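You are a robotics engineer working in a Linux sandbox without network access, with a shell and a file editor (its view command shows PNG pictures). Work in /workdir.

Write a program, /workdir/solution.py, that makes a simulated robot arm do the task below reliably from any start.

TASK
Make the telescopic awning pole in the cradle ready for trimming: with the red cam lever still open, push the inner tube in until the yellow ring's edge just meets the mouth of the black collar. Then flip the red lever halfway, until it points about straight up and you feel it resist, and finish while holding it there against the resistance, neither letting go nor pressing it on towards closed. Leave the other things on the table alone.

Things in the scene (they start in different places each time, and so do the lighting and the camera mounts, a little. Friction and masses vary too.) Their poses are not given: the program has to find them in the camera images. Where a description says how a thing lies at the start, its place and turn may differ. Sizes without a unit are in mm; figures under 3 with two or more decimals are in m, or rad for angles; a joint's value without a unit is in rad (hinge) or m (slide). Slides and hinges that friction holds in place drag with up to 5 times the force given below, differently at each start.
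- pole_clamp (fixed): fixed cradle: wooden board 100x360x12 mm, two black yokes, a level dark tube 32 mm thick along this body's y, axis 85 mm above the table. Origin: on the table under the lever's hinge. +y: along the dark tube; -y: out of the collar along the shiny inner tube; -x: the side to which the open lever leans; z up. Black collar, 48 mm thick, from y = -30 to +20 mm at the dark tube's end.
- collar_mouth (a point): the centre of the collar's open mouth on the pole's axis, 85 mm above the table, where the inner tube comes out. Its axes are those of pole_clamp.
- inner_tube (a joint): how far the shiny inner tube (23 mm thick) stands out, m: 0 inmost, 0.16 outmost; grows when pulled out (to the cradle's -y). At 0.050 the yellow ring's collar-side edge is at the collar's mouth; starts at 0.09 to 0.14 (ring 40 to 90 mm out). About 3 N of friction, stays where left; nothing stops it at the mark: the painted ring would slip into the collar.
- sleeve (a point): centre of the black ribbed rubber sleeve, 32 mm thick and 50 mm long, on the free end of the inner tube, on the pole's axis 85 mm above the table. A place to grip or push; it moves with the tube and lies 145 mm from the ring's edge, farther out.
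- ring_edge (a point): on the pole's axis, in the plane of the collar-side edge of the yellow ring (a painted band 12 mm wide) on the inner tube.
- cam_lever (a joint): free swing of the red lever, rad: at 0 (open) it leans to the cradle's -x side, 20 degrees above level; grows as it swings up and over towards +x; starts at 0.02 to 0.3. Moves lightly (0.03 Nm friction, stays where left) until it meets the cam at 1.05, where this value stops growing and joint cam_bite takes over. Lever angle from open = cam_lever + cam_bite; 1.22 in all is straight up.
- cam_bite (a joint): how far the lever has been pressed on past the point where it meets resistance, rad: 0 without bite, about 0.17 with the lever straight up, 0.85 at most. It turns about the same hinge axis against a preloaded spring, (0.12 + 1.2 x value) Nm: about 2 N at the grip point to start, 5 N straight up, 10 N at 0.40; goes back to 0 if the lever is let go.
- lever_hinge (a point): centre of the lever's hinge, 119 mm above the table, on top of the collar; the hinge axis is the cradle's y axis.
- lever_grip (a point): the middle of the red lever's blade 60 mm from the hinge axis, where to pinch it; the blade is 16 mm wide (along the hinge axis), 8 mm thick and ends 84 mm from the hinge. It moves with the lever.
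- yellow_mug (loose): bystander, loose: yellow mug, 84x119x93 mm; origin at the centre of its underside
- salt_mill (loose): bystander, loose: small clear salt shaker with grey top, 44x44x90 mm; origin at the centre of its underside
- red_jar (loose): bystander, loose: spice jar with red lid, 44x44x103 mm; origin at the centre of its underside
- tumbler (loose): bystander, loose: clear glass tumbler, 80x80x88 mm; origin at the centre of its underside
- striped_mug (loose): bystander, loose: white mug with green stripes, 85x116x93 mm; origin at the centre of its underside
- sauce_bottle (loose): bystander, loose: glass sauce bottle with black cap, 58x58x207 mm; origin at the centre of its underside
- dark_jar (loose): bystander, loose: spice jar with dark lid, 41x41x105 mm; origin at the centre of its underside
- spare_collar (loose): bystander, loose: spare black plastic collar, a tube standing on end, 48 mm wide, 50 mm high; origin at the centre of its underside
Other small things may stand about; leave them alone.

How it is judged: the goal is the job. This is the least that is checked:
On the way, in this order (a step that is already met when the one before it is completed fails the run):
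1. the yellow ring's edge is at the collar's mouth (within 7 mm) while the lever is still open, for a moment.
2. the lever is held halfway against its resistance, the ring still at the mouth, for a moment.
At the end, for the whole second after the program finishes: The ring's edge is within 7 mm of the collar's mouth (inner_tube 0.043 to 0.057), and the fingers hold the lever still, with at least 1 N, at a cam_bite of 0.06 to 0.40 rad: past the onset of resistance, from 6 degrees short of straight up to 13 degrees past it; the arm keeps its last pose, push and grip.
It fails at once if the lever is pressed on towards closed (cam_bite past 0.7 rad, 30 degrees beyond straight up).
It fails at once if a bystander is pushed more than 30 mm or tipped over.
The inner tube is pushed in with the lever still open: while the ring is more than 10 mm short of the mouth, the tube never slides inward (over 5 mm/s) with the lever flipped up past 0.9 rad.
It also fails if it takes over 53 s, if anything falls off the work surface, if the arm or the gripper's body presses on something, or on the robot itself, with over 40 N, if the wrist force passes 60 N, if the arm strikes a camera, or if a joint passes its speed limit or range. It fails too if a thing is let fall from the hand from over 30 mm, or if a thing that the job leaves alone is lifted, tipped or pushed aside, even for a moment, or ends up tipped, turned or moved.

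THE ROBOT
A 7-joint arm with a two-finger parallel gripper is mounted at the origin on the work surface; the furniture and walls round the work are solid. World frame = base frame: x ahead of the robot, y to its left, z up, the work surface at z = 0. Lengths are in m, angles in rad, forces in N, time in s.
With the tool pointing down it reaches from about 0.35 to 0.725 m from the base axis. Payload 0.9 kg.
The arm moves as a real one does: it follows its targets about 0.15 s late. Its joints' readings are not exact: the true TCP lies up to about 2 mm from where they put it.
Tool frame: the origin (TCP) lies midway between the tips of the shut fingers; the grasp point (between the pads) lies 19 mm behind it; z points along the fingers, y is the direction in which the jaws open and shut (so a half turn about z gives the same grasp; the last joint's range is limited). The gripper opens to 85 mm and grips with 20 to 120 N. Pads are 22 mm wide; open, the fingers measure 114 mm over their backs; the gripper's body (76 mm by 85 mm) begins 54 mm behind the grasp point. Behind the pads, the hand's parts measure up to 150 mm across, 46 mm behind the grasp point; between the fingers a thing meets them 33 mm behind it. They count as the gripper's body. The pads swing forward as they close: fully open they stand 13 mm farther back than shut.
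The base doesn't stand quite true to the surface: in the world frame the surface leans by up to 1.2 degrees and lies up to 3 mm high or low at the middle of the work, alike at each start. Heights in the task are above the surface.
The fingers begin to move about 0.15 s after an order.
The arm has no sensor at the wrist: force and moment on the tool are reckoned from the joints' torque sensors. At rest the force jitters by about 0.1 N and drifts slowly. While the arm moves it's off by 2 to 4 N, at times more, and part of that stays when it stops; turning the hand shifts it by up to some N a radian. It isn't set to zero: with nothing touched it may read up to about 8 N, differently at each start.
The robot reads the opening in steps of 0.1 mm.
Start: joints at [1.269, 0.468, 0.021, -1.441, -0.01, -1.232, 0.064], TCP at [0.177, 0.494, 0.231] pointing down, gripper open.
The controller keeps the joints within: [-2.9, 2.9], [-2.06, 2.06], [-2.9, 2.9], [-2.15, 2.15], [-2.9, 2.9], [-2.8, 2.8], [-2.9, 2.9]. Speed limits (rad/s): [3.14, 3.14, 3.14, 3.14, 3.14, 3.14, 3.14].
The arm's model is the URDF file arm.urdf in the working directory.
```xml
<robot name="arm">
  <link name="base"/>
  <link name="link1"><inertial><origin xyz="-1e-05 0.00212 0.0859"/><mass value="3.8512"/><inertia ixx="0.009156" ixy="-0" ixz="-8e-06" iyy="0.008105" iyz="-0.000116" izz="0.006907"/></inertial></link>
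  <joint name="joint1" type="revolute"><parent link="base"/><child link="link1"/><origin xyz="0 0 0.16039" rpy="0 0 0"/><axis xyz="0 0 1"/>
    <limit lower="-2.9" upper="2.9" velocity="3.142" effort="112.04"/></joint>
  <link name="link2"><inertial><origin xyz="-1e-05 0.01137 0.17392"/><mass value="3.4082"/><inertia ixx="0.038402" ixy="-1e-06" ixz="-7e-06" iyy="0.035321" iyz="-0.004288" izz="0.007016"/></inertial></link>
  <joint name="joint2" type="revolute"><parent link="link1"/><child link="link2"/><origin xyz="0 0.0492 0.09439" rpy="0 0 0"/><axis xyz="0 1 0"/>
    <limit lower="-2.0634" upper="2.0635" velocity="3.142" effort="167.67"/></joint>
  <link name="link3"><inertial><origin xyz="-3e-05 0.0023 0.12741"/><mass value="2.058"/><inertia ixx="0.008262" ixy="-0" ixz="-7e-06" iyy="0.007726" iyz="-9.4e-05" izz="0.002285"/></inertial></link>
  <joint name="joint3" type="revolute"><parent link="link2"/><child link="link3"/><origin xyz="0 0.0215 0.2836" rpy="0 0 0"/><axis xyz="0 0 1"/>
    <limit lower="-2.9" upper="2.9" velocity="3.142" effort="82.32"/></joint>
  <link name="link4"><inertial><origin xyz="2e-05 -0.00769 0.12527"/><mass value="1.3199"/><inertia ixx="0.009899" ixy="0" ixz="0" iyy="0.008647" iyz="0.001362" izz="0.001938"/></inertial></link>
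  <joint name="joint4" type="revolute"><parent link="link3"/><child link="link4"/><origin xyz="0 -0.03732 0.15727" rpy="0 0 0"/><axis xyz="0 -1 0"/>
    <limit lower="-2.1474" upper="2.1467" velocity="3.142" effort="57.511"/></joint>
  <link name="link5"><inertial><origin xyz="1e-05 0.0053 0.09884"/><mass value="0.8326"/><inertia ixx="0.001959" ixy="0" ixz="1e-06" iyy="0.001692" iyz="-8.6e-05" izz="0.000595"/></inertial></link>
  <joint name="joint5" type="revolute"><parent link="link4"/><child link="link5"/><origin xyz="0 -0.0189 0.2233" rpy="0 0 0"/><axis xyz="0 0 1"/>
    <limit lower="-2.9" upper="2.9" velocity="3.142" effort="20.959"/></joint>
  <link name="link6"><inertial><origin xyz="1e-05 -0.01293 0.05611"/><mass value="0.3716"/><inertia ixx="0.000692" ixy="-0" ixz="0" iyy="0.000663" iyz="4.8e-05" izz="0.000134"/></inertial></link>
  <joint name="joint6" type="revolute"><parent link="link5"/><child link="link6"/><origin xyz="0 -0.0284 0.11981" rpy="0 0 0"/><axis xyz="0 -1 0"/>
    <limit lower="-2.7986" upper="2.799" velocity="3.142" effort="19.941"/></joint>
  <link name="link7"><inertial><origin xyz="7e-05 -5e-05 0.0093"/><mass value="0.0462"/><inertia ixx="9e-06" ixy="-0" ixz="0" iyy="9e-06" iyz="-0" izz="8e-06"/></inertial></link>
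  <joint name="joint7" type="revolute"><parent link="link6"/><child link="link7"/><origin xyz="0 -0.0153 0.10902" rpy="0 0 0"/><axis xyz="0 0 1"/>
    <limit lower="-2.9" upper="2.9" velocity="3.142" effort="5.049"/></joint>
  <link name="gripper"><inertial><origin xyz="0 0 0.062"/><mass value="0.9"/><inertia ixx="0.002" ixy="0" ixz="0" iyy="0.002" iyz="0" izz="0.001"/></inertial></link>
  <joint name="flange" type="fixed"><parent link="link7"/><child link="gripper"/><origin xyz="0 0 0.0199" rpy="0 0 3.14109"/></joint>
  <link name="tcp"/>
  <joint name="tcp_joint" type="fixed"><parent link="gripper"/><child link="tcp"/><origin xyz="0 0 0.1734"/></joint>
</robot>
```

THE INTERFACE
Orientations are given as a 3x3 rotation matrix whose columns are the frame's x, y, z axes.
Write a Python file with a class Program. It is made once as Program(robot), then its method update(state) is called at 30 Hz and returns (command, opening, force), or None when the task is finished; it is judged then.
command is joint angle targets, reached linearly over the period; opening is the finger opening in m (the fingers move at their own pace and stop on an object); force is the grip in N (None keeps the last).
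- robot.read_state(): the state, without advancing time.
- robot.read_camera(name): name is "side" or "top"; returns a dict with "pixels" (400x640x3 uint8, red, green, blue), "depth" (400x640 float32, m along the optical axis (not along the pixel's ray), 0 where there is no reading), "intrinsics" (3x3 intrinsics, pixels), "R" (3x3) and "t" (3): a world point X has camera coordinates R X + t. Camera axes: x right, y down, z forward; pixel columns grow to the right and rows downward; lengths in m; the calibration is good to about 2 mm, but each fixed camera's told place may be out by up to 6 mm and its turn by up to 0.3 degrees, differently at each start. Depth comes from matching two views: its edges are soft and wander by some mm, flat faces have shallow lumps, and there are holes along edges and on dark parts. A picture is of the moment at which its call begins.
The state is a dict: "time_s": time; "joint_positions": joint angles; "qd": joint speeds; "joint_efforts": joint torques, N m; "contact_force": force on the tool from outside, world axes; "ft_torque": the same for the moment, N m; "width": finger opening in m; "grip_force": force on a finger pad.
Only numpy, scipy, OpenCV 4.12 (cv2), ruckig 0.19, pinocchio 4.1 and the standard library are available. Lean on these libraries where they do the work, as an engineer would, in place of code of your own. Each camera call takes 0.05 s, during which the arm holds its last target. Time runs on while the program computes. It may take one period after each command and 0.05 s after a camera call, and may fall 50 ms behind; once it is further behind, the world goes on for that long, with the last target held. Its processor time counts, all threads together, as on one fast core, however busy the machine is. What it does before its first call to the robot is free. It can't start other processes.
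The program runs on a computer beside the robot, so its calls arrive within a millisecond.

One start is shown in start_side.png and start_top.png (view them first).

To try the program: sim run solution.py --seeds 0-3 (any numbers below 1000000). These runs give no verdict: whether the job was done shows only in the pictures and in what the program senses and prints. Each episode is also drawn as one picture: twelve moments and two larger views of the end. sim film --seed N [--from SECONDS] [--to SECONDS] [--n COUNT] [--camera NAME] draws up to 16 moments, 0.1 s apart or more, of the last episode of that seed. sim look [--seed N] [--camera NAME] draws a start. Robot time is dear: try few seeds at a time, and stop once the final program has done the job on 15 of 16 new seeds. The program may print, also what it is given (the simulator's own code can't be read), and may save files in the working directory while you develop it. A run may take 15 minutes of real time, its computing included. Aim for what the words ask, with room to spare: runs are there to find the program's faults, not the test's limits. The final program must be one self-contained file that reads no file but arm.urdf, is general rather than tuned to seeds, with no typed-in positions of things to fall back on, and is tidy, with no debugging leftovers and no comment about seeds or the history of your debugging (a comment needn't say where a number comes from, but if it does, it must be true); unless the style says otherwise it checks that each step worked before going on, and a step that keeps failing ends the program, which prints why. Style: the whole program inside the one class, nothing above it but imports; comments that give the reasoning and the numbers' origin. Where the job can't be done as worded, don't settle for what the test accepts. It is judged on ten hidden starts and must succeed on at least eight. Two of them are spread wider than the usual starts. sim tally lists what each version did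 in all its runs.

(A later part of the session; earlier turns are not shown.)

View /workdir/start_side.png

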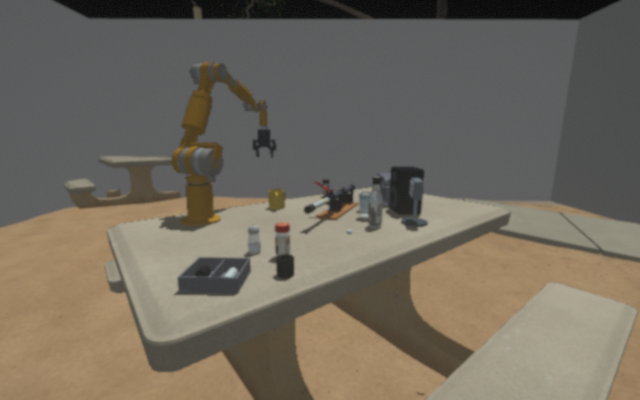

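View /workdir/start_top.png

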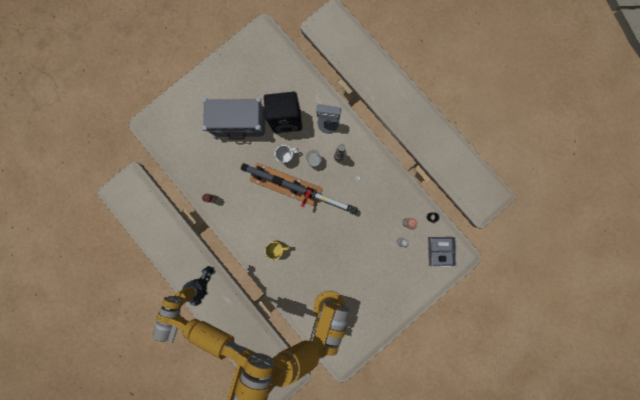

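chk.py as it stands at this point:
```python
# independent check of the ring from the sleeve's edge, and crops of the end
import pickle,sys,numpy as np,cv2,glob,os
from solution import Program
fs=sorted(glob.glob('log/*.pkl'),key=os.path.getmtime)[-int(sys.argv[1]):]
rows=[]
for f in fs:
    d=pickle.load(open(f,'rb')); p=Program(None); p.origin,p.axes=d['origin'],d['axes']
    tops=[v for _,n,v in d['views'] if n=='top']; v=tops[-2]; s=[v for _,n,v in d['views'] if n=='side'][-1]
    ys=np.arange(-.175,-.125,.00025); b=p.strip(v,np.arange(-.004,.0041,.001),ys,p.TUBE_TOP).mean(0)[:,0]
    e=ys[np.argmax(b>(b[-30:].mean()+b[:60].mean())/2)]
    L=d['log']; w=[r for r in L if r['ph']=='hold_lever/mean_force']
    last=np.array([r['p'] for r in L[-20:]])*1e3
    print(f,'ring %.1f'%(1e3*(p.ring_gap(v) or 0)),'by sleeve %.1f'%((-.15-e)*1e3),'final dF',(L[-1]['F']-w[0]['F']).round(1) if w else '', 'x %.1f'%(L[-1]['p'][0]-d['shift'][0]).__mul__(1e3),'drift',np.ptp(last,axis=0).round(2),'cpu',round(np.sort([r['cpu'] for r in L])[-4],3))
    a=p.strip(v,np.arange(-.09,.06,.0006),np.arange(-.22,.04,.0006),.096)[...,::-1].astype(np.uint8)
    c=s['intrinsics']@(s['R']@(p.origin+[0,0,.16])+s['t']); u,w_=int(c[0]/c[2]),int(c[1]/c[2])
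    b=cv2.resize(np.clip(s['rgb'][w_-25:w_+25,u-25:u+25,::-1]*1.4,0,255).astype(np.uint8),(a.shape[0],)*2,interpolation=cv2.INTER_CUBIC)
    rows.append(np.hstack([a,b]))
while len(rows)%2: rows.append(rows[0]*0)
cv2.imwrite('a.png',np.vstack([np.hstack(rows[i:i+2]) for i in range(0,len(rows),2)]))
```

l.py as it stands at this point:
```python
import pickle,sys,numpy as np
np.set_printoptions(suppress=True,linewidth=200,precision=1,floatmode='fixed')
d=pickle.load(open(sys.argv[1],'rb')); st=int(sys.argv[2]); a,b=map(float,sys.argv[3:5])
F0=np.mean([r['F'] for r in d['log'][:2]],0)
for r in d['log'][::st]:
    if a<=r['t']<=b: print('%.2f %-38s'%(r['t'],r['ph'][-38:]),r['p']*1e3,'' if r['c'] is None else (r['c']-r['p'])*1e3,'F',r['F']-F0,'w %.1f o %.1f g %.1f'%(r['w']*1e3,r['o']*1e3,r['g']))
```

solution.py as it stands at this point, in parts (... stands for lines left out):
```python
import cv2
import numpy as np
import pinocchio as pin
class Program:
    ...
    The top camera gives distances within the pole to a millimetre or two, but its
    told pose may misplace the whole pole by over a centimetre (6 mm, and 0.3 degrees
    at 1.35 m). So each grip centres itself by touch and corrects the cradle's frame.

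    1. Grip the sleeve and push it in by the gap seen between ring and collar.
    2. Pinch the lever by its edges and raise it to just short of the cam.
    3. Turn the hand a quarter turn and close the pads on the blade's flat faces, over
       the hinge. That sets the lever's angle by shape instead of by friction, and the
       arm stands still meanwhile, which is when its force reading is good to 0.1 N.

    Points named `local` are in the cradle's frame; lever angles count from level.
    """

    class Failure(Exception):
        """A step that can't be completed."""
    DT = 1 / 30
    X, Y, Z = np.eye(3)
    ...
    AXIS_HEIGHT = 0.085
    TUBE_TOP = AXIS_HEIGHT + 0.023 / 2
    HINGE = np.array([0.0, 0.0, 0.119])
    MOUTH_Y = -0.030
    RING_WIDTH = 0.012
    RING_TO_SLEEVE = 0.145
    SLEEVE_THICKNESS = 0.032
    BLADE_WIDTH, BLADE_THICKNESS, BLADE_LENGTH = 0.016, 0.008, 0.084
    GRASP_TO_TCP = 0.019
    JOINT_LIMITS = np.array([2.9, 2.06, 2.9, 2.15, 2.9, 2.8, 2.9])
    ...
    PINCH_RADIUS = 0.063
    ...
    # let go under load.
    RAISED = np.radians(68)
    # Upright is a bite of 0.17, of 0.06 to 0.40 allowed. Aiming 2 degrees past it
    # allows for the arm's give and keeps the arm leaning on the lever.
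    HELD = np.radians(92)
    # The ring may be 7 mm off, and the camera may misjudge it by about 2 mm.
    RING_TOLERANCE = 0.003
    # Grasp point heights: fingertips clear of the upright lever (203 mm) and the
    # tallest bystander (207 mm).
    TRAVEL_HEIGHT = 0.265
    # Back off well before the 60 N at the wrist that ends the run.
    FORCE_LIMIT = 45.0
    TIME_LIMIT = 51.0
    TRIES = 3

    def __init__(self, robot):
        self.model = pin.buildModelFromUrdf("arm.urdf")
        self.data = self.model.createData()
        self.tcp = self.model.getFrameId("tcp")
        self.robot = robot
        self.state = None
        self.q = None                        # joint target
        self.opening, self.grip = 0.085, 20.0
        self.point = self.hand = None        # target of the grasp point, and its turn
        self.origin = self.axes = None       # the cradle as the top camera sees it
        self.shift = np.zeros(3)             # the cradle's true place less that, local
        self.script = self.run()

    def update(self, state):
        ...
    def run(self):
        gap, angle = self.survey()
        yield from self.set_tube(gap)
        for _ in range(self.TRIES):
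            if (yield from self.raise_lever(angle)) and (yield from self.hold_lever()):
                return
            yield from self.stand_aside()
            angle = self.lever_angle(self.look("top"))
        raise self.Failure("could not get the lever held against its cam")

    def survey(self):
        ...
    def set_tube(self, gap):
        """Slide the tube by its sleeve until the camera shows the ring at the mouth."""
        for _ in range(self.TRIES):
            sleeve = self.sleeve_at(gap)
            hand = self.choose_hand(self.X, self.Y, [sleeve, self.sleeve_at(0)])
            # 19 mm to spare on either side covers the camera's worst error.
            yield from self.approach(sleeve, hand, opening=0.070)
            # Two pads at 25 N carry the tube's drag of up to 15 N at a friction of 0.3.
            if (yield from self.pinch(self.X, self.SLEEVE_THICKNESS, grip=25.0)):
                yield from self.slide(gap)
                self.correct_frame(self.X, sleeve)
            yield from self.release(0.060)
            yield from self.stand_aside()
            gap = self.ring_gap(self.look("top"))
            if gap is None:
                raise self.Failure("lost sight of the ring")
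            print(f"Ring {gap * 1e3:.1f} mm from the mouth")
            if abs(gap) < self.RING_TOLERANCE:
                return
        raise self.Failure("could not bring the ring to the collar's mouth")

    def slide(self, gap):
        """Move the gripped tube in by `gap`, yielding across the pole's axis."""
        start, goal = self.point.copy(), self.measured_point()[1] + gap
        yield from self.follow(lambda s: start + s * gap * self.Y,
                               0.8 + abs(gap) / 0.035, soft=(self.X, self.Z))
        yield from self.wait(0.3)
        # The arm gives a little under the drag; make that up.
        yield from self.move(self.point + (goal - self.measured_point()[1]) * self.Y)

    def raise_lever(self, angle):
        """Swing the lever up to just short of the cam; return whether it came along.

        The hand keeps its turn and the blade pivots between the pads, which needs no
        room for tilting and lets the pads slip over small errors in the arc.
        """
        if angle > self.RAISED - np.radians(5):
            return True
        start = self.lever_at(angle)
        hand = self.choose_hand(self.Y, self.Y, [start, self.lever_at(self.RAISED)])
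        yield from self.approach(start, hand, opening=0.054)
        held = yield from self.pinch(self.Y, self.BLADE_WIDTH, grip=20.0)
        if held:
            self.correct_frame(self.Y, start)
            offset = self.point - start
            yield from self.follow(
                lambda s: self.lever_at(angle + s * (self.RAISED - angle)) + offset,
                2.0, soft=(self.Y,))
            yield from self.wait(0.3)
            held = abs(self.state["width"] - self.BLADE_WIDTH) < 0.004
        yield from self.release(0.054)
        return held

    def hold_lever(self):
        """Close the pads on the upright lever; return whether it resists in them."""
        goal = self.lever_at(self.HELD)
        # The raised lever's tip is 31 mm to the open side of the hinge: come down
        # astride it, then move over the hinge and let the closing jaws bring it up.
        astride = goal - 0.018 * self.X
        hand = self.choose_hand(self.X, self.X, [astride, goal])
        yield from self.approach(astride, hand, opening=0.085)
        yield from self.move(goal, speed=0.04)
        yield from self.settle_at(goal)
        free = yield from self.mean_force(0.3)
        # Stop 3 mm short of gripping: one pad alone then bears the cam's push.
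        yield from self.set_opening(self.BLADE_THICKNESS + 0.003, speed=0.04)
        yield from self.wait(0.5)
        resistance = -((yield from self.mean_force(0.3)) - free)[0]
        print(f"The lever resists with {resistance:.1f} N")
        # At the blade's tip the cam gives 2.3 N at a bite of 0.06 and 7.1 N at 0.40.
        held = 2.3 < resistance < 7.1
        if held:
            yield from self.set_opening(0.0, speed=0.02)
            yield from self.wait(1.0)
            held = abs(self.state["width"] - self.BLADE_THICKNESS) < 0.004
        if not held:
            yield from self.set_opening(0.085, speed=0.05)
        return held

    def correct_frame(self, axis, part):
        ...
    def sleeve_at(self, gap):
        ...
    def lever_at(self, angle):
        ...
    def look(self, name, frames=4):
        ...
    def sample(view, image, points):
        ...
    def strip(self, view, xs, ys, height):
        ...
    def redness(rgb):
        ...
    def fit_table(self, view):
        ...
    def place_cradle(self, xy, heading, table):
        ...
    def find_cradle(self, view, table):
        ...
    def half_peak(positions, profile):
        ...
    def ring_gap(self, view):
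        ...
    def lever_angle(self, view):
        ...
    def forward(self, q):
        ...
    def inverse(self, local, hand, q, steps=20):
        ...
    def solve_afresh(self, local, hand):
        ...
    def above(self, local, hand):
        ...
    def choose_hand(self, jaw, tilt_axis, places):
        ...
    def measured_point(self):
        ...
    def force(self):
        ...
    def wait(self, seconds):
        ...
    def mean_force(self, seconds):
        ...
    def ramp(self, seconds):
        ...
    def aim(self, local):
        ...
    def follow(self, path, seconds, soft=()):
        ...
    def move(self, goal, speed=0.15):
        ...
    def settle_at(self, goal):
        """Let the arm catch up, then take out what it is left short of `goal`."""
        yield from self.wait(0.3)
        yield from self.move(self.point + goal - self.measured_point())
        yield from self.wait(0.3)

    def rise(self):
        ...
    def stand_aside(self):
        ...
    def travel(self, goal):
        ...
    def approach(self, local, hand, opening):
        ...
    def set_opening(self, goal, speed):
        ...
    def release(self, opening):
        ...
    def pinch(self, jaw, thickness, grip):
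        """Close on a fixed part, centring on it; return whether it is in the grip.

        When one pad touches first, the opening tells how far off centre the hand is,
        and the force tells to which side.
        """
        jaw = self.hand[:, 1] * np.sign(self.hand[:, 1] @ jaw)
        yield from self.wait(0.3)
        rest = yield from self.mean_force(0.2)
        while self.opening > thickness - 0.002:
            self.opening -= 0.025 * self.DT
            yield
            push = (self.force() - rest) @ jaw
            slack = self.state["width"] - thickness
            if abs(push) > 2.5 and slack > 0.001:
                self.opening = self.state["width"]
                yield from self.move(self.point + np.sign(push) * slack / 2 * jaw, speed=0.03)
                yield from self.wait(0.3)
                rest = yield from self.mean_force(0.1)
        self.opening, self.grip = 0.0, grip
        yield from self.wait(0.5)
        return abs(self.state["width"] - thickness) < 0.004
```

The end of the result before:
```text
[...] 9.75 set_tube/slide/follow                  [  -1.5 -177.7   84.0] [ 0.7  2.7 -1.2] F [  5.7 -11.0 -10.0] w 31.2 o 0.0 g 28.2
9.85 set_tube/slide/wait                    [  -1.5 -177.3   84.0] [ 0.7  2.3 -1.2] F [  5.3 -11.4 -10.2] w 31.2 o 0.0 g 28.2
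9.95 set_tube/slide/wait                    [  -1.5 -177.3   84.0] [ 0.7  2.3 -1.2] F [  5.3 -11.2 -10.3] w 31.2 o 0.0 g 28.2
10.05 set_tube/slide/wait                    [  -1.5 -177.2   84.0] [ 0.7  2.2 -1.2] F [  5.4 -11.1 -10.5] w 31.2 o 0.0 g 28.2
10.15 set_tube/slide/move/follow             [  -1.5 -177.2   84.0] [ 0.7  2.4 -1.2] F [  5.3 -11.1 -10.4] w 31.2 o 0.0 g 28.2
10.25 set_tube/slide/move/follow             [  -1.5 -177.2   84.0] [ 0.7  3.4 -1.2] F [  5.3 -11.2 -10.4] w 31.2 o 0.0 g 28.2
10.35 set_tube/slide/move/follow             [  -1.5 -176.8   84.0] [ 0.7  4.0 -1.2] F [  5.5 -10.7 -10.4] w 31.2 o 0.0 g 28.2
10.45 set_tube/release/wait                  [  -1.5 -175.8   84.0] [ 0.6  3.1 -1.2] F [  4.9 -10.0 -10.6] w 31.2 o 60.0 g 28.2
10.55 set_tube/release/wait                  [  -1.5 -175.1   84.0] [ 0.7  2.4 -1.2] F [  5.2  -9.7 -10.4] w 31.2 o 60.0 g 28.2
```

```bash
cd /workdir; python3 - <<'E'
s=open('solution.py').read()
def rep(a,b):
    global s
    assert s.count(a)==1,a
    s=s.replace(a,b)
rep("""        free = yield from self.mean_force(0.3)
        # Stop 3 mm short of gripping: one pad alone then bears the cam's push.
""","""        # Stop 3 mm short of gripping: one pad alone then bears the cam's push, and the
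        # grip reading, which behaves as the mean of both pads, shows half of it.
""")
rep("""        resistance = -((yield from self.mean_force(0.3)) - free)[0]
""","""        resistance = 2 * self.state["grip_force"]
""")
rep("""        # At the blade's tip the cam gives 2.3 N at a bite of 0.06 and 7.1 N at 0.40.
        held = 2.3 < resistance < 7.1""","""        # At the blade's tip, 84 mm out, the hinge's drag alone gives up to 1.8 N; the
        # cam gives 3.0 N at a bite of 0.11, 3.9 N upright and 7.1 N at 0.40.
        held = 3.0 < resistance < 7.0""")
rep("""       the hinge. That sets the lever's angle by shape instead of by friction, and the
       arm stands still meanwhile, which is when its force reading is good to 0.1 N.""","""       the hinge. That sets the lever's angle by shape instead of by friction, and lets
       a pad feel the cam, which the arm's reading (2 to 4 N off in motion) could not.""")
rep("""        start, goal = self.point.copy(), self.measured_point()[1] + gap
""","""        # Start from where the grip has drawn the hand, so as not to strain against it.
        start = self.measured_point()
        goal = start[1] + gap
""")
rep("""        yield from self.move(self.point + goal - self.measured_point())
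        yield from self.wait(0.3)
""","""        yield from self.move(self.point + goal - self.measured_point())
""")
open('solution.py','w').write(s)
E
cat > grid.py <<'E'
import numpy as np
from solution import Program
p=Program(None); q0=np.array([1.269,0.468,0.021,-1.441,-0.01,-1.232,0.064])
for y in (-.12,.08,.28):
  print('y',y)
  for x in (.36,.40,.44,.52,.6,.66,.69,.72):
    row=[]
    for yaw in (-55,-35,-15,0,15,35,55):
        p.q=q0.copy(); p.place_cradle(np.array([x,y]),np.radians(90+yaw),np.array([.02,.002,-.01])); r=''
        try:
            for jaw,ax,pl in ((p.X,p.Y,[p.sleeve_at(.09),p.sleeve_at(0)]),(p.Y,p.Y,[p.lever_at(.37),p.lever_at(p.RAISED)]),(p.X,p.X,[p.lever_at(p.HELD)-.018*p.X,p.lever_at(p.HELD)])):
                h=p.choose_hand(jaw,ax,pl); r+='%d'%round(np.degrees(np.arccos(-h[2,2]))/10); p.q=p.solve_afresh(p.above(pl[0],h),h)
                assert p.q[3]<0
        except p.Failure: r+='X'
        row.append('%-3s(%.2f)'%(r,np.hypot(*(p.origin+p.axes@p.sleeve_at(.09))[:2])))
    print(x,'r%.2f'%np.hypot(x,y),' '.join(row))
E
python3 grid.py
```

```text
y -0.12
0.36 r0.38 320(0.31) 120(0.40) 020(0.47) 020(0.53) 020(0.57) 030(0.61) 030(0.64)
0.4 r0.42 210(0.33) 110(0.42) 010(0.50) 010(0.55) 010(0.60) 000(0.65) 000(0.67)
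0.44 r0.46 100(0.35) 000(0.44) 000(0.53) 000(0.58) 000(0.63) 000(0.68) 000(0.71)
0.52 r0.53 000(0.41) 000(0.50) 000(0.59) 000(0.65) 000(0.70) 100(0.75) X  (0.78)
0.6 r0.61 000(0.47) 000(0.56) 000(0.65) 000(0.71) 100(0.77) 300(0.82) X  (0.86)
0.66 r0.67 000(0.52) 000(0.61) 000(0.70) 100(0.76) 200(0.82) X  (0.88) X  (0.92)
0.69 r0.70 000(0.54) 000(0.63) 000(0.72) 100(0.79) 200(0.85) X  (0.91) X  (0.95)
0.72 r0.73 000(0.57) 000(0.66) 100(0.75) 200(0.82) 300(0.87) X  (0.93) X  (0.97)
y 0.08
0.36 r0.37 X  (0.16) X  (0.25) 221(0.34) 123(0.40) 021(0.46) 021(0.53) 031(0.58)
0.4 r0.41 X  (0.20) 310(0.28) 110(0.37) 010(0.44) 010(0.50) 010(0.57) 010(0.62)
0.44 r0.45 X  (0.23) 200(0.32) 000(0.41) 000(0.48) 000(0.54) 000(0.61) 000(0.66)
0.52 r0.53 300(0.31) 100(0.39) 000(0.48) 000(0.55) 000(0.61) 000(0.68) 100(0.74)
0.6 r0.61 100(0.39) 000(0.47) 000(0.56) 000(0.63) 000(0.69) 100(0.76) 300(0.82)
0.66 r0.66 000(0.45) 000(0.52) 000(0.62) 000(0.68) 100(0.75) 200(0.82) X  (0.88)
0.69 r0.69 000(0.48) 000(0.55) 000(0.64) 000(0.71) 100(0.78) 300(0.85) X  (0.91)
0.72 r0.72 000(0.51) 000(0.58) 000(0.67) 100(0.74) 100(0.81) X  (0.88) X  (0.94)
y 0.28
0.36 r0.46 X  (0.19) X  (0.22) 300(0.29) 100(0.36) 000(0.43) 000(0.51) 000(0.59)
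0.4 r0.49 X  (0.22) X  (0.25) 200(0.33) 100(0.40) 000(0.47) 000(0.55) 000(0.63)
0.44 r0.52 X  (0.26) 300(0.29) 100(0.37) 000(0.44) 000(0.51) 000(0.59) 000(0.67)
0.52 r0.59 X  (0.33) 100(0.37) 000(0.45) 000(0.52) 000(0.59) 000(0.67) 100(0.75)
0.6 r0.66 100(0.40) 000(0.45) 000(0.53) 000(0.60) 000(0.67) 100(0.75) 200(0.83)
0.66 r0.72 000(0.46) 000(0.51) 000(0.59) 000(0.66) 000(0.73) 200(0.81) X  (0.88)
0.69 r0.74 011(0.49) 001(0.54) 001(0.62) 001(0.69) 102(0.76) 201(0.84) X  (0.91)
0.72 r0.77 0X (0.52) 011(0.57) 012(0.65) 012(0.72) 11X(0.79) 31X(0.87) X  (0.94)
```

```bash
cd /workdir; cat solution.py devtail.py > f1.py; cp f1.py f2.py
cat >> f1.py <<'E'
_B2=Program
class Program(_B2):
    n=0
    def survey(s):
        g,a=super().survey(); s.shift+=[.010,-.008,0]; return g,a
    def slide(s,gap):
        s.n+=1
        yield from super().slide(gap+(0.006 if s.n==1 else 0))
E
cat >> f2.py <<'E'
_B2=Program
class Program(_B2):
    n=0
    def survey(s):
        g,a=super().survey(); s.shift+=[-.008,.008,-.005]; return g,a
    def pinch(s,jaw,th,grip):
        ok=yield from super().pinch(jaw,th,grip)
        if th<.02:
            s.n+=1
            if s.n==1: return False
        return ok
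E
sim run f1.py --seeds 2; sim run f2.py --seeds 3; python3 chk.py 2
```

View /workdir/a.png

```text
seed 2: ran (44.53 s, 0.16 s of it while the program computed)
  peaks (forces smoothed over 0.04 s; joint_speed as a share of its limit): {'wrist_N': 18.76, 'joint_speed': 0.48}
  printed:
    Ring 70.0 mm out, lever 30 deg above level
    Ring -6.5 mm from the mouth
    Ring -0.8 mm from the mouth
    The lever resists with 4.9 N
    log/606_152.pkl shift [-5.7 -3.9  2.2] yaw -14.0 w 0.007699999999999999 grip 20.606762962415814
seed 2 drawn, picture: /workdir/pics/film_19_2.png
1 run
seed 3: ran (43.17 s)
  peaks (forces smoothed over 0.04 s; joint_speed as a share of its limit): {'wrist_N': 12.67, 'joint_speed': 0.51}
  printed:
    Ring 44.0 mm out, lever 27 deg above level
    Ring -0.3 mm from the mouth
    The lever resists with 4.7 N
    log/489_-27.pkl shift [-1.1  5.1 -8.5] yaw 2.3 w 0.00784 grip 21.153770685195923
seed 3 drawn, picture: /workdir/pics/film_20_3.png
1 run
log/606_152.pkl ring -0.8 by sleeve 0.5 final dF  x 0.6 drift [0.03 0.04 0.03] cpu 0.003
log/489_-27.pkl ring -0.3 by sleeve 0.7 final dF  x 0.5 drift [0.03 0.04 0.03] cpu 0.003
```

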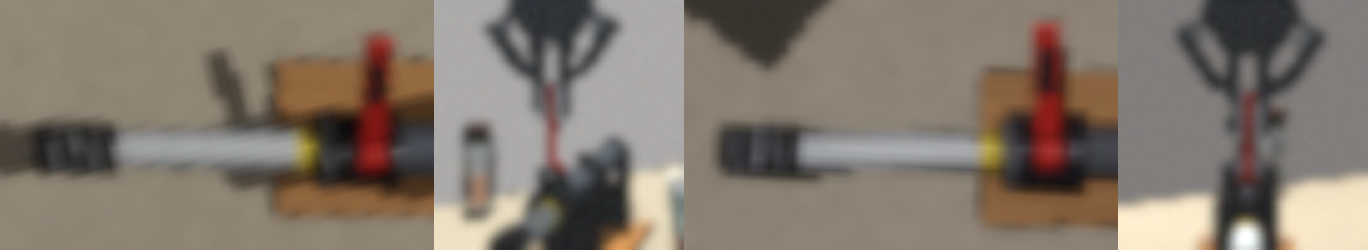

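```bash
cd /workdir; python3 - <<'E'
s=open('solution.py').read()
def rep(a,b):
    global s
    assert s.count(a)==1,a
    s=s.replace(a,b)
rep("""            if (yield from self.raise_lever(angle)) and (yield from self.hold_lever()):
                return
""","""            if (yield from self.raise_lever(angle)) and (yield from self.hold_lever()):
                print(f"Holding the lever upright with {self.state['grip_force']:.0f} N of grip")
                return
""")
rep("""    # Grasp point heights: fingertips clear of the upright lever (203 mm) and the
    # tallest bystander (207 mm).""","""    # With the grasp point this high, the fingertips clear the upright lever (203 mm)
    # and the tallest bystander (207 mm) by some 40 mm.""")
rep("""    # Back off well before the 60 N at the wrist that ends the run.
    FORCE_LIMIT = 45.0
""","""    # Stop short of the 60 N at the wrist and the 53 s that fail the run.
    FORCE_LIMIT = 45.0
""")
rep("""        self.shift = np.zeros(3)             # the cradle's true place less that, local""","""        self.shift = np.zeros(3)             # correction to that frame, along its axes""")
rep("""        if angle > self.RAISED - np.radians(5):
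""","""        # On a second try it may be up already.
        if angle > self.RAISED - np.radians(8):
""")
rep("""            yield from self.approach(sleeve, hand, opening=0.070)""","""            yield from self.approach(sleeve, hand, opening=0.070)""")
rep("""        yield from self.approach(start, hand, opening=0.054)""","""        # 19 mm to spare on either side, as at the sleeve.
        yield from self.approach(start, hand, opening=0.054)""")
rep("""            if abs(push) > 2.5 and slack > 0.001:""","""            # At rest the reading wanders by about 1 N while the jaws close.
            if abs(push) > 2.5 and slack > 0.001:""")
open('solution.py','w').write(s)
E
sed -n 1,200p solution.py; awk 'length>100' solution.py
```

```bash
cd /workdir; sim run solution.py --seeds 5000-5007
```

```text
import cv2
import numpy as np
import pinocchio as pin


class Program:
    """Push the pole's inner tube in to its ring, then hold the cam lever upright.

    The top camera gives distances within the pole to a millimetre or two, but its
    told pose may misplace the whole pole by over a centimetre (6 mm, and 0.3 degrees
    at 1.35 m). So each grip centres itself by touch and corrects the cradle's frame.

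    1. Grip the sleeve and push it in by the gap seen between ring and collar.
    2. Pinch the lever by its edges and raise it to just short of the cam.
    3. Turn the hand a quarter turn and close the pads on the blade's flat faces, over
       the hinge. That sets the lever's angle by shape instead of by friction, and lets
       a pad feel the cam, which the arm's reading (2 to 4 N off in motion) could not.

    Points named `local` are in the cradle's frame; lever angles count from level.
    """

    class Failure(Exception):
        """A step that can't be completed."""

    DT = 1 / 30
    X, Y, Z = np.eye(3)

    # From the task's description of the pole and the hand.
    AXIS_HEIGHT = 0.085
    TUBE_TOP = AXIS_HEIGHT + 0.023 / 2
    HINGE = np.array([0.0, 0.0, 0.119])
    MOUTH_Y = -0.030
    RING_WIDTH = 0.012
    RING_TO_SLEEVE = 0.145
    SLEEVE_THICKNESS = 0.032
    BLADE_WIDTH, BLADE_THICKNESS, BLADE_LENGTH = 0.016, 0.008, 0.084
    GRASP_TO_TCP = 0.019
    JOINT_LIMITS = np.array([2.9, 2.06, 2.9, 2.15, 2.9, 2.8, 2.9])

    # The blade ends 21 mm past this radius, well short of the palm at 33 mm.
    PINCH_RADIUS = 0.063
    # The cam begins at 80 degrees; stopping 12 short means that the lever is never
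    # let go under load.
    RAISED = np.radians(68)
    # Upright is a bite of 0.17, of 0.06 to 0.40 allowed. Aiming 2 degrees past it
    # allows for the arm's give and keeps the arm leaning on the lever.
    HELD = np.radians(92)
    # The ring may be 7 mm off, and the camera may misjudge it by about 2 mm.
    RING_TOLERANCE = 0.003
    # With the grasp point this high, the fingertips clear the upright lever (203 mm)
    # and the tallest bystander (207 mm) by some 40 mm.
    TRAVEL_HEIGHT = 0.265
    # Stop short of the 60 N at the wrist and the 53 s that fail the run.
    FORCE_LIMIT = 45.0
    TIME_LIMIT = 51.0
    TRIES = 3

    def __init__(self, robot):
        self.model = pin.buildModelFromUrdf("arm.urdf")
        self.data = self.model.createData()
        self.tcp = self.model.getFrameId("tcp")
        self.robot = robot
        self.state = None
        self.q = None                        # joint target
        self.opening, self.grip = 0.085, 20.0
        self.point = self.hand = None        # target of the grasp point, and its turn
        self.origin = self.axes = None       # the cradle as the top camera sees it
        self.shift = np.zeros(3)             # correction to that frame, along its axes
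        self.script = self.run()

    def update(self, state):
        self.state = state
        if self.q is None:
            self.q = np.array(state["joint_positions"])
        try:
            if state["time_s"] > self.TIME_LIMIT:
                raise self.Failure("out of time")
            next(self.script)
        except StopIteration:
            return None
        except self.Failure as reason:
            print(f"Gave up at {state['time_s']:.1f} s: {reason}")
            return None
        return self.q.copy(), self.opening, self.grip

    # ------------------------------------------------------------------ the job

    def run(self):
        gap, angle = self.survey()
        yield from self.set_tube(gap)
        for _ in range(self.TRIES):
            if (yield from self.raise_lever(angle)) and (yield from self.hold_lever()):
                print(f"Holding the lever upright with {self.state['grip_force']:.0f} N of grip")
                return
            yield from self.stand_aside()
            angle = self.lever_angle(self.look("top"))
        raise self.Failure("could not get the lever held against its cam")

    def survey(self):
        """Find the cradle; return the ring's gap to the collar and the lever's angle."""
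        for _ in range(self.TRIES):
            top = self.look("top", frames=8)
            table = self.fit_table(top)
            gap = self.ring_gap(top) if self.find_cradle(top, table) else None
            if gap is not None:
                break
        else:
            raise self.Failure("can't see the pole with its red lever and yellow ring")
        # The cameras err independently in height, so take the mean of their tables.
        other = self.fit_table(self.look("side", frames=2))
        self.shift[2] = (other - table) @ np.r_[self.origin[:2], 1] / 2
        angle = self.lever_angle(top)
        print(f"Ring {gap * 1e3:.1f} mm out, lever {np.degrees(angle):.0f} deg above level")
        return gap, angle

    def set_tube(self, gap):
        """Slide the tube by its sleeve until the camera shows the ring at the mouth."""
        for _ in range(self.TRIES):
            sleeve = self.sleeve_at(gap)
            hand = self.choose_hand(self.X, self.Y, [sleeve, self.sleeve_at(0)])
            # 19 mm to spare on either side covers the camera's worst error.
            yield from self.approach(sleeve, hand, opening=0.070)
            # Two pads at 25 N carry the tube's drag of up to 15 N at a friction of 0.3.
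            if (yield from self.pinch(self.X, self.SLEEVE_THICKNESS, grip=25.0)):
                yield from self.slide(gap)
                self.correct_frame(self.X, sleeve)
            yield from self.release(0.060)
            yield from self.stand_aside()
            gap = self.ring_gap(self.look("top"))
            if gap is None:
                raise self.Failure("lost sight of the ring")
            print(f"Ring {gap * 1e3:.1f} mm from the mouth")
            if abs(gap) < self.RING_TOLERANCE:
                return
        raise self.Failure("could not bring the ring to the collar's mouth")

    def slide(self, gap):
        """Move the gripped tube in by `gap`, yielding across the pole's axis."""
        # Start from where the grip has drawn the hand, so as not to strain against it.
        start = self.measured_point()
        goal = start[1] + gap
        yield from self.follow(lambda s: start + s * gap * self.Y,
                               0.8 + abs(gap) / 0.035, soft=(self.X, self.Z))
        yield from self.wait(0.3)
        # The arm gives a little under the drag; make that up.
        yield from self.move(self.point + (goal - self.measured_point()[1]) * self.Y)

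    def raise_lever(self, angle):
        """Swing the lever up to just short of the cam; return whether it came along.

        The hand keeps its turn and the blade pivots between the pads, which needs no
        room for tilting and lets the pads slip over small errors in the arc.
        """
        # On a second try it may be up already.
        if angle > self.RAISED - np.radians(8):
            return True
        start = self.lever_at(angle)
        hand = self.choose_hand(self.Y, self.Y, [start, self.lever_at(self.RAISED)])
        # 19 mm to spare on either side, as at the sleeve.
        yield from self.approach(start, hand, opening=0.054)
        held = yield from self.pinch(self.Y, self.BLADE_WIDTH, grip=20.0)
        if held:
            self.correct_frame(self.Y, start)
            offset = self.point - start
            yield from self.follow(
                lambda s: self.lever_at(angle + s * (self.RAISED - angle)) + offset,
                2.0, soft=(self.Y,))
            yield from self.wait(0.3)
            held = abs(self.state["width"] - self.BLADE_WIDTH) < 0.004
        yield from self.release(0.054)
        return held

    def hold_lever(self):
        """Close the pads on the upright lever; return whether it resists in them."""
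        goal = self.lever_at(self.HELD)
        # The raised lever's tip is 31 mm to the open side of the hinge: come down
        # astride it, then move over the hinge and let the closing jaws bring it up.
        astride = goal - 0.018 * self.X
        hand = self.choose_hand(self.X, self.X, [astride, goal])
        yield from self.approach(astride, hand, opening=0.085)
        yield from self.move(goal, speed=0.04)
        yield from self.settle_at(goal)
        # Stop 3 mm short of gripping: one pad alone then bears the cam's push, and the
        # grip reading, which behaves as the mean of both pads, shows half of it.
        yield from self.set_opening(self.BLADE_THICKNESS + 0.003, speed=0.04)
        yield from self.wait(0.5)
        resistance = 2 * self.state["grip_force"]
        print(f"The lever resists with {resistance:.1f} N")
        # At the blade's tip, 84 mm out, the hinge's drag alone gives up to 1.8 N; the
        # cam gives 3.0 N at a bite of 0.11, 3.9 N upright and 7.1 N at 0.40.
        held = 3.0 < resistance < 7.0
        if held:
            yield from self.set_opening(0.0, speed=0.02)
            yield from self.wait(1.0)
            held = abs(self.state["width"] - self.BLADE_THICKNESS) < 0.004
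        if not held:
            yield from self.set_opening(0.085, speed=0.05)
        return held

    def correct_frame(self, axis, part):
```

```text
seed 5000: ran (33.27 s, 0.07 s of it while the program computed)
  peaks (forces smoothed over 0.04 s; joint_speed as a share of its limit): {'wrist_N': 14.11, 'joint_speed': 0.5}
  printed:
    Ring 48.5 mm out, lever 29 deg above level
    Ring -0.0 mm from the mouth
    The lever resists with 4.3 N
    Holding the lever upright with 21 N of grip
seed 5001: ran (33.12 s, 0.05 s of it while the program computed)
  peaks (forces smoothed over 0.04 s; joint_speed as a share of its limit): {'wrist_N': 19.09, 'joint_speed': 0.51}
  printed:
    Ring 77.7 mm out, lever 30 deg above level
    Ring 0.5 mm from the mouth
    The lever resists with 4.3 N
    Holding the lever upright with 21 N of grip
seed 5002: ran (33.38 s, 0.08 s of it while the program computed)
  peaks (forces smoothed over 0.04 s; joint_speed as a share of its limit): {'wrist_N': 17.02, 'joint_speed': 0.48}
  printed:
    Ring 54.5 mm out, lever 25 deg above level
    Ring -1.0 mm from the mouth
    The lever resists with 4.8 N
    Holding the lever upright with 20 N of grip
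seed 5003: ran (32.68 s, 0.05 s of it while the program computed)
  peaks (forces smoothed over 0.04 s; joint_speed as a share of its limit): {'wrist_N': 10.86, 'joint_speed': 0.51}
  printed:
    Ring 61.5 mm out, lever 30 deg above level
    Ring -1.5 mm from the mouth
    The lever resists with 4.3 N
    Holding the lever upright with 21 N of grip
seed 5004: ran (31.87 s, 0.11 s of it while the program computed)
  peaks (forces smoothed over 0.04 s; joint_speed as a share of its limit): {'wrist_N': 16.35, 'joint_speed': 0.48}
  printed:
    Ring 43.5 mm out, lever 26 deg above level
    Ring -0.0 mm from the mouth
    The lever resists with 4.1 N
    Holding the lever upright with 21 N of grip
seed 5005: ran (34.3 s, 0.07 s of it while the program computed)
  peaks (forces smoothed over 0.04 s; joint_speed as a share of its limit): {'wrist_N': 11.32, 'joint_speed': 0.52}
  printed:
    Ring 84.7 mm out, lever 29 deg above level
    Ring -0.5 mm from the mouth
    The lever resists with 4.2 N
    Holding the lever upright with 21 N of grip
seed 5006: ran (33.31 s, 0.07 s of it while the program computed)
  peaks (forces smoothed over 0.04 s; joint_speed as a share of its limit): {'wrist_N': 11.95, 'joint_speed': 0.48}
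  printed:
    Ring 63.2 mm out, lever 32 deg above level
    Ring -0.8 mm from the mouth
    The lever resists with 5.9 N
    Holding the lever upright with 21 N of grip
seed 5007: ran (42.38 s, 0.11 s of it while the program computed)
  peaks (forces smoothed over 0.04 s; joint_speed as a share of its limit): {'wrist_N': 15.25, 'joint_speed': 0.51}
  printed:
    Ring 42.5 mm out, lever 24 deg above level
    Ring -0.3 mm from the mouth
    The lever resists with 8.3 N
    The lever resists with 5.2 N
    Holding the lever upright with 21 N of grip
seed 5000 drawn, picture: /workdir/pics/film_28_5000.png
seed 5001 drawn, picture: /workdir/pics/film_28_5001.png
seed 5002 drawn, picture: /workdir/pics/film_28_5002.png
seed 5003 drawn, picture: /workdir/pics/film_28_5003.png
seed 5004 drawn, picture: /workdir/pics/film_28_5004.png
seed 5005 drawn, picture: /workdir/pics/film_28_5005.png
seed 5006 drawn, picture: /workdir/pics/film_28_5006.png
seed 5007 drawn, picture: /workdir/pics/film_28_5007.png
8 run
```

```bash
cd /workdir; cat solution.py devtail.py > dev.py; sim run dev.py --seeds 5007; f=$(ls -t log/*.pkl|head -1); python3 l.py $f 3 18.5 31.5 | grep -v approach | cut -c1-170; python3 chk.py 1
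```

View /workdir/a.png

```text
seed 5007: ran (42.72 s, 0.15 s of it while the program computed)
  peaks (forces smoothed over 0.04 s; joint_speed as a share of its limit): {'wrist_N': 15.3, 'joint_speed': 0.51}
  printed:
    Ring 42.5 mm out, lever 24 deg above level
    Ring -0.3 mm from the mouth
    The lever resists with 8.3 N
    The lever resists with 5.3 N
    Holding the lever upright with 21 N of grip
    log/491_3.pkl shift [ 1.2 -0.9  2.1] yaw -10.4 w 0.007699999999999999 grip 20.952293034642935
seed 5007 drawn, picture: /workdir/pics/film_29_5007.png
1 run
18.59 raise_lever/pinch                      [-56.1  -0.1 147.2] [-0.0  0.1 -0.0] F [-3.9 -3.0 -0.8] w 31.8 o 27.3 g 0.0
18.69 raise_lever/pinch                      [-56.1  -0.1 147.2] [-0.0  0.1 -0.0] F [-3.8 -3.0 -0.8] w 29.3 o 24.8 g 0.0
18.79 raise_lever/pinch                      [-56.1  -0.1 147.2] [-0.0  0.1 -0.0] F [-3.7 -3.0 -0.7] w 26.7 o 22.3 g 0.0
18.89 raise_lever/pinch                      [-56.1  -0.1 147.2] [-0.0  0.1 -0.0] F [-3.6 -2.9 -0.6] w 24.2 o 19.8 g 0.0
18.99 raise_lever/pinch                      [-56.1  -0.1 147.2] [-0.0  0.1 -0.0] F [-3.8 -3.0 -0.7] w 21.8 o 17.3 g 0.0
19.09 raise_lever/pinch                      [-56.2  -0.1 147.2] [-0.0  0.1 -0.0] F [-3.8 -2.8 -0.7] w 19.3 o 14.8 g 0.0
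19.19 raise_lever/pinch/wait                 [-56.2  -0.3 147.2] [-0.0  0.3 -0.0] F [-4.2 -4.8  0.8] w 16.8 o 0.0 g 1.1
19.29 raise_lever/pinch/wait                 [-56.2  -0.9 147.2] [ 0.0  0.9 -0.0] F [-4.6 -3.7  1.9] w 15.5 o 0.0 g 20.5
19.39 raise_lever/pinch/wait                 [-56.2  -0.9 147.2] [ 0.0  0.9 -0.0] F [-4.6 -3.8  2.0] w 15.5 o 0.0 g 20.5
19.49 raise_lever/pinch/wait                 [-56.2  -0.9 147.2] [ 0.0  0.9 -0.0] F [-4.6 -3.7  1.9] w 15.5 o 0.0 g 20.5
19.59 raise_lever/pinch/wait                 [-56.2  -0.9 147.2] [ 0.0  0.9 -0.0] F [-4.6 -3.8  1.8] w 15.5 o 0.0 g 20.5
19.69 raise_lever/follow                     [-56.2  -0.9 147.2] [ 0.0  0.9 -0.0] F [-4.6 -3.8  1.8] w 15.5 o 0.0 g 20.5
19.79 raise_lever/follow                     [-56.2  -0.9 147.2] [0.1 0.9 0.1] F [-4.5 -3.8  1.8] w 15.5 o 0.0 g 20.5
19.89 raise_lever/follow                     [-56.2  -0.9 147.2] [0.3 0.9 0.5] F [-4.5 -3.8  1.9] w 15.5 o 0.0 g 20.5
19.99 raise_lever/follow                     [-56.2  -0.9 147.2] [0.7 0.9 1.5] F [-4.6 -3.8  1.8] w 15.5 o 0.0 g 20.5
20.09 raise_lever/follow                     [-56.2  -0.9 147.2] [1.5 0.9 3.0] F [-2.5 -3.7  0.7] w 15.5 o 0.0 g 20.3
20.19 raise_lever/follow                     [-56.1  -0.9 147.7] [2.6 0.9 4.6] F [ 0.1 -4.4 -5.7] w 15.5 o 0.0 g 19.6
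20.29 raise_lever/follow                     [-55.6  -0.8 149.0] [3.7 0.8 6.0] F [-0.1 -5.4 -8.0] w 15.5 o 0.0 g 19.7
20.39 raise_lever/follow                     [-54.8  -0.6 150.7] [4.9 0.6 7.2] F [-0.2 -6.1 -9.3] w 15.5 o 0.0 g 19.9
20.49 raise_lever/follow                     [-53.3  -0.7 153.7] [5.9 0.7 7.4] F [-2.6 -4.7 -7.6] w 15.5 o 0.0 g 20.0
20.59 raise_lever/follow                     [-51.2  -0.7 157.5] [6.7 0.7 7.0] F [-6.3 -5.2 -6.7] w 15.5 o 0.0 g 20.2
20.69 raise_lever/follow                     [-48.6  -0.7 161.1] [7.3 0.7 6.4] F [-7.8 -5.6 -6.5] w 15.5 o 0.0 g 20.4
20.79 raise_lever/follow                     [-45.8  -0.8 164.6] [7.9 0.8 5.8] F [-9.9 -4.1 -6.5] w 15.5 o 0.0 g 20.7
20.89 raise_lever/follow                     [-42.6  -0.8 168.1] [8.0 0.8 4.8] F [-9.4 -4.5 -5.5] w 15.5 o 0.0 g 20.9
20.99 raise_lever/follow                     [-38.7  -0.7 171.8] [7.3 0.7 3.2] F [-6.8 -5.0 -6.2] w 15.5 o 0.0 g 21.1
21.09 raise_lever/follow                     [-34.9  -0.7 175.0] [6.3 0.7 1.6] F [-7.4 -6.0 -7.9] w 15.5 o 0.0 g 21.7
21.19 raise_lever/follow                     [-32.2  -0.7 176.8] [6.0 0.7 1.0] F [-9.1 -5.6 -5.1] w 15.5 o 0.0 g 22.2
21.29 raise_lever/follow                     [-29.8  -0.7 178.3] [5.4 0.7 0.3] F [-12.0  -4.8  -4.1] w 15.5 o 0.0 g 22.6
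21.39 raise_lever/follow                     [-27.8  -0.7 179.5] [ 4.5  0.7 -0.4] F [-12.2  -4.9  -4.1] w 15.5 o 0.0 g 23.0
21.49 raise_lever/follow                     [-26.2  -0.7 180.3] [ 3.6  0.7 -0.9] F [-11.6  -4.4  -2.7] w 15.5 o 0.0 g 23.2
21.59 raise_lever/follow                     [-25.2  -0.7 180.8] [ 2.8  0.7 -1.3] F [-11.8  -4.6  -2.6] w 15.5 o 0.0 g 23.4
21.69 raise_lever/wait                       [-24.7  -0.7 181.0] [ 2.3  0.7 -1.5] F [-11.8  -5.3  -2.2] w 15.5 o 0.0 g 23.5
21.79 raise_lever/wait                       [-24.6  -0.7 181.1] [ 2.2  0.7 -1.6] F [-11.9  -5.1  -2.4] w 15.5 o 0.0 g 23.5
21.89 raise_lever/wait                       [-24.6  -0.7 181.1] [ 2.2  0.7 -1.6] F [-11.6  -5.6  -2.6] w 15.5 o 0.0 g 23.5
21.99 raise_lever/release/wait               [-24.6  -0.7 181.1] [ 2.2  0.7 -1.6] F [-11.8  -5.5  -2.6] w 15.5 o 54.0 g 23.5
22.09 raise_lever/release/wait               [-24.6  -0.7 181.1] [ 2.2  0.7 -1.6] F [-11.7  -5.6  -2.5] w 15.5 o 54.0 g 23.5
22.19 raise_lever/release/wait               [-22.5  -0.0 181.8] [ 0.0  0.0 -2.4] F [-3.0 -2.4 -0.7] w 21.4 o 54.0 g 0.0
22.29 raise_lever/release/wait               [-20.2   0.9 182.8] [-2.3 -0.9 -3.3] F [-2.4 -1.6  0.6] w 36.3 o 54.0 g 0.0
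22.39 raise_lever/release/wait               [-20.3   0.9 182.1] [-2.2 -0.9 -2.6] F [-3.5 -1.3 -0.0] w 51.2 o 54.0 g 0.0
22.49 raise_lever/release/wait               [-20.3   0.7 181.4] [-2.1 -0.7 -2.0] F [-3.5 -0.7  0.7] w 54.0 o 54.0 g 0.0
26.29 hold_lever/move/follow                 [-14.8  -0.7 185.7] [ 0.3 -0.2 -1.7] F [-6.1  0.8  0.3] w 85.0 o 85.0 g 0.0
26.39 hold_lever/move/follow                 [-14.5  -0.9 184.5] [ 1.2 -0.0 -0.5] F [-6.8  0.4  0.4] w 85.0 o 85.0 g 0.0
26.49 hold_lever/move/follow                 [-14.4  -0.9 184.2] [ 3.9  0.1 -0.1] F [-6.6  0.2  1.2] w 85.0 o 85.0 g 0.0
26.59 hold_lever/move/follow                 [-13.7  -0.9 183.1] [ 7.3 -0.0  0.9] F [-7.2  0.8  0.7] w 85.0 o 85.0 g 0.0
26.69 hold_lever/move/follow                 [ -9.8  -0.4 183.4] [ 7.8 -0.5  0.6] F [-7.2  1.0  0.5] w 85.0 o 85.0 g 0.0
26.79 hold_lever/move/follow                 [ -5.3  -0.4 183.6] [ 6.6 -0.4  0.4] F [-7.1  0.6 -0.4] w 85.0 o 85.0 g 0.0
26.89 hold_lever/move/follow                 [ -1.2  -0.6 183.7] [ 4.2 -0.3  0.3] F [-6.6  1.9  0.1] w 85.0 o 85.0 g 0.0
26.99 hold_lever/move/follow                 [  1.7  -0.7 183.7] [ 1.7 -0.1  0.3] F [-6.1  0.5  0.2] w 85.0 o 85.0 g 0.0
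27.09 hold_lever/settle_at/wait              [  2.2  -0.9 183.6] [1.2 0.0 0.4] F [-8.8  0.4  1.8] w 85.0 o 85.0 g 1.3
27.19 hold_lever/settle_at/wait              [  2.4  -0.9 183.7] [1.0 0.0 0.3] F [-8.8  0.9  2.1] w 85.0 o 85.0 g 1.4
27.29 hold_lever/settle_at/wait              [  2.7  -0.9 183.9] [ 0.7 -0.0  0.1] F [-8.9  1.3  2.5] w 85.0 o 85.0 g 1.5
27.39 hold_lever/settle_at/move/follow       [  2.8  -0.9 184.0] [ 0.6 -0.0  0.0] F [-8.9  1.7  2.6] w 85.0 o 85.0 g 1.5
27.49 hold_lever/settle_at/move/follow       [  3.0  -0.9 184.1] [ 0.8 -0.0 -0.0] F [-9.6  1.6  2.4] w 85.0 o 85.0 g 1.5
27.59 hold_lever/settle_at/move/follow       [  3.3  -0.8 184.2] [ 0.7 -0.1 -0.1] F [-10.7   1.5   4.8] w 85.0 o 85.0 g 2.2
27.69 hold_lever/set_opening                 [  3.5  -0.8 184.2] [ 0.4 -0.1 -0.2] F [-11.4   1.4   5.9] w 85.0 o 82.3 g 2.4
27.79 hold_lever/set_opening                 [  3.6  -0.9 184.3] [ 0.4 -0.0 -0.2] F [-11.6   1.5   6.4] w 85.0 o 78.3 g 2.5
27.89 hold_lever/set_opening                 [  3.7  -0.9 184.2] [ 0.3 -0.0 -0.1] F [-10.7   1.2   4.6] w 81.5 o 74.3 g 1.9
27.99 hold_lever/set_opening                 [  3.7  -0.9 184.1] [ 0.3  0.0 -0.0] F [-10.5   1.5   4.3] w 77.6 o 70.3 g 1.8
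28.09 hold_lever/set_opening                 [  3.7  -0.9 184.1] [ 0.2  0.1 -0.0] F [-10.1   1.5   3.8] w 73.5 o 66.3 g 1.6
28.19 hold_lever/set_opening                 [  3.8  -1.0 184.1] [ 0.2  0.1 -0.0] F [-9.5  1.7  3.6] w 69.6 o 62.3 g 1.5
28.29 hold_lever/set_opening                 [  3.9  -1.0 184.1] [ 0.1  0.1 -0.0] F [-9.3  2.1  3.1] w 65.5 o 58.3 g 1.4
28.39 hold_lever/set_opening                 [  3.9  -1.0 184.1] [ 0.1  0.1 -0.0] F [-9.3  2.2  3.2] w 61.5 o 54.3 g 1.3
28.49 hold_lever/set_opening                 [  4.0  -1.0 184.1] [-0.1  0.1 -0.0] F [-8.7  2.2  3.2] w 57.5 o 50.3 g 1.2
28.59 hold_lever/set_opening                 [  4.1  -1.0 184.1] [-0.1  0.1 -0.0] F [-8.9  2.1  3.2] w 53.5 o 46.3 g 1.2
28.69 hold_lever/set_opening                 [  4.1  -1.0 184.1] [-0.2  0.1  0.0] F [-8.9  1.8  3.0] w 49.6 o 42.3 g 1.1
28.79 hold_lever/set_opening                 [  4.1  -1.0 184.1] [-0.2  0.1  0.0] F [-9.0  1.6  2.8] w 45.5 o 38.3 g 1.1
28.89 hold_lever/set_opening                 [  4.2  -1.0 184.1] [-0.2  0.1  0.0] F [-9.1  1.8  2.8] w 41.6 o 34.3 g 1.0
28.99 hold_lever/set_opening                 [  4.2  -1.0 184.1] [-0.2  0.1  0.0] F [-10.3   1.8   2.9] w 37.5 o 30.3 g 1.2
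29.09 hold_lever/set_opening                 [  4.2  -0.9 184.1] [-0.2  0.0  0.0] F [-11.2   1.7   3.7] w 33.5 o 26.3 g 1.4
29.19 hold_lever/set_opening                 [  4.1  -1.0 184.1] [-0.2  0.1  0.0] F [-11.7   2.0   3.4] w 29.5 o 22.3 g 1.5
29.29 hold_lever/set_opening                 [  4.1  -1.0 184.1] [-0.2  0.1  0.0] F [-12.1   2.2   3.6] w 25.5 o 18.3 g 1.7
29.39 hold_lever/set_opening                 [  4.1  -1.0 184.1] [-0.2  0.1  0.0] F [-12.1   2.4   3.5] w 21.6 o 14.3 g 1.9
29.49 hold_lever/set_opening                 [  4.1  -1.0 184.1] [-0.2  0.1  0.0] F [-12.0   2.1   3.9] w 17.5 o 11.0 g 2.0
29.59 hold_lever/wait                        [  4.0  -1.0 184.1] [-0.1  0.1  0.0] F [-14.5   1.5   8.2] w 13.6 o 11.0 g 3.6
29.69 hold_lever/wait                        [  3.9  -1.0 184.1] [ 0.1  0.1 -0.0] F [-14.8   2.0   7.9] w 11.1 o 11.0 g 4.2
29.79 hold_lever/wait                        [  3.9  -1.0 184.1] [0.1 0.1 0.0] F [-14.6   1.8   7.9] w 11.1 o 11.0 g 4.2
29.89 hold_lever/wait                        [  3.9  -1.0 184.1] [0.1 0.1 0.0] F [-14.6   1.9   7.9] w 11.1 o 11.0 g 4.2
29.99 hold_lever/wait                        [  3.9  -1.0 184.1] [0.1 0.1 0.0] F [-14.5   1.9   7.9] w 11.1 o 11.0 g 4.2
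30.09 hold_lever/set_opening                 [  3.9  -1.0 184.1] [0.1 0.1 0.0] F [-14.6   2.0   8.0] w 11.1 o 16.0 g 4.2
30.19 hold_lever/set_opening                 [  3.9  -1.0 184.0] [0.1 0.1 0.0] F [-13.7   2.5   6.4] w 12.0 o 21.0 g 4.0
30.29 hold_lever/set_opening                 [  4.0  -1.0 184.0] [-0.0  0.1  0.1] F [-9.0  2.8 -0.8] w 16.9 o 26.0 g 1.9
30.39 hold_lever/set_opening                 [  4.0  -1.0 183.7] [-0.0  0.1  0.4] F [-8.5  2.7 -2.4] w 22.0 o 31.0 g 1.6
30.49 hold_lever/set_opening                 [  4.1  -1.0 183.6] [-0.1  0.1  0.5] F [-7.7  2.6 -2.2] w 27.0 o 36.0 g 1.4
30.59 hold_lever/set_opening                 [  4.2  -1.0 183.6] [-0.2  0.1  0.5] F [-7.0  2.5 -2.0] w 31.9 o 41.0 g 1.1
30.69 hold_lever/set_opening                 [  4.3  -0.9 183.6] [-0.3  0.0  0.5] F [-6.5  2.5 -1.3] w 37.0 o 46.0 g 0.9
30.79 hold_lever/set_opening                 [  4.4  -0.9 183.6] [-0.4  0.0  0.5] F [-6.3  2.6 -0.1] w 42.0 o 51.0 g 0.1
30.89 hold_lever/set_opening                 [  5.0  -0.9 183.8] [-1.0 -0.0  0.2] F [-5.9  1.7  0.7] w 47.0 o 56.0 g 0.0
30.99 hold_lever/set_opening                 [  5.0  -0.8 183.9] [-1.0 -0.1  0.2] F [-6.1  1.7  0.5] w 51.9 o 61.0 g 0.0
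31.09 hold_lever/set_opening                 [  5.0  -0.8 183.9] [-1.0 -0.1  0.2] F [-6.1  1.6  0.6] w 57.0 o 66.0 g 0.0
31.19 hold_lever/set_opening                 [  5.0  -0.8 183.9] [-1.0 -0.1  0.2] F [-6.2  1.8  0.5] w 62.0 o 71.0 g 0.0
31.29 hold_lever/set_opening                 [  5.0  -0.8 183.9] [-1.0 -0.1  0.2] F [-6.2  1.8  0.2] w 66.9 o 76.0 g 0.0
31.39 hold_lever/set_opening                 [  5.0  -0.8 183.8] [-1.0 -0.1  0.2] F [-6.5  1.9  0.4] w 72.0 o 81.0 g 0.0
31.49 hold_lever/set_opening                 [  5.0  -0.8 183.9] [-1.0 -0.1  0.2] F [-6.6  1.9  0.3] w 77.0 o 85.0 g 0.0
log/491_3.pkl ring -0.3 by sleeve -1.0 final dF  x 0.2 drift [0.03 0.04 0.02] cpu 0.003
```

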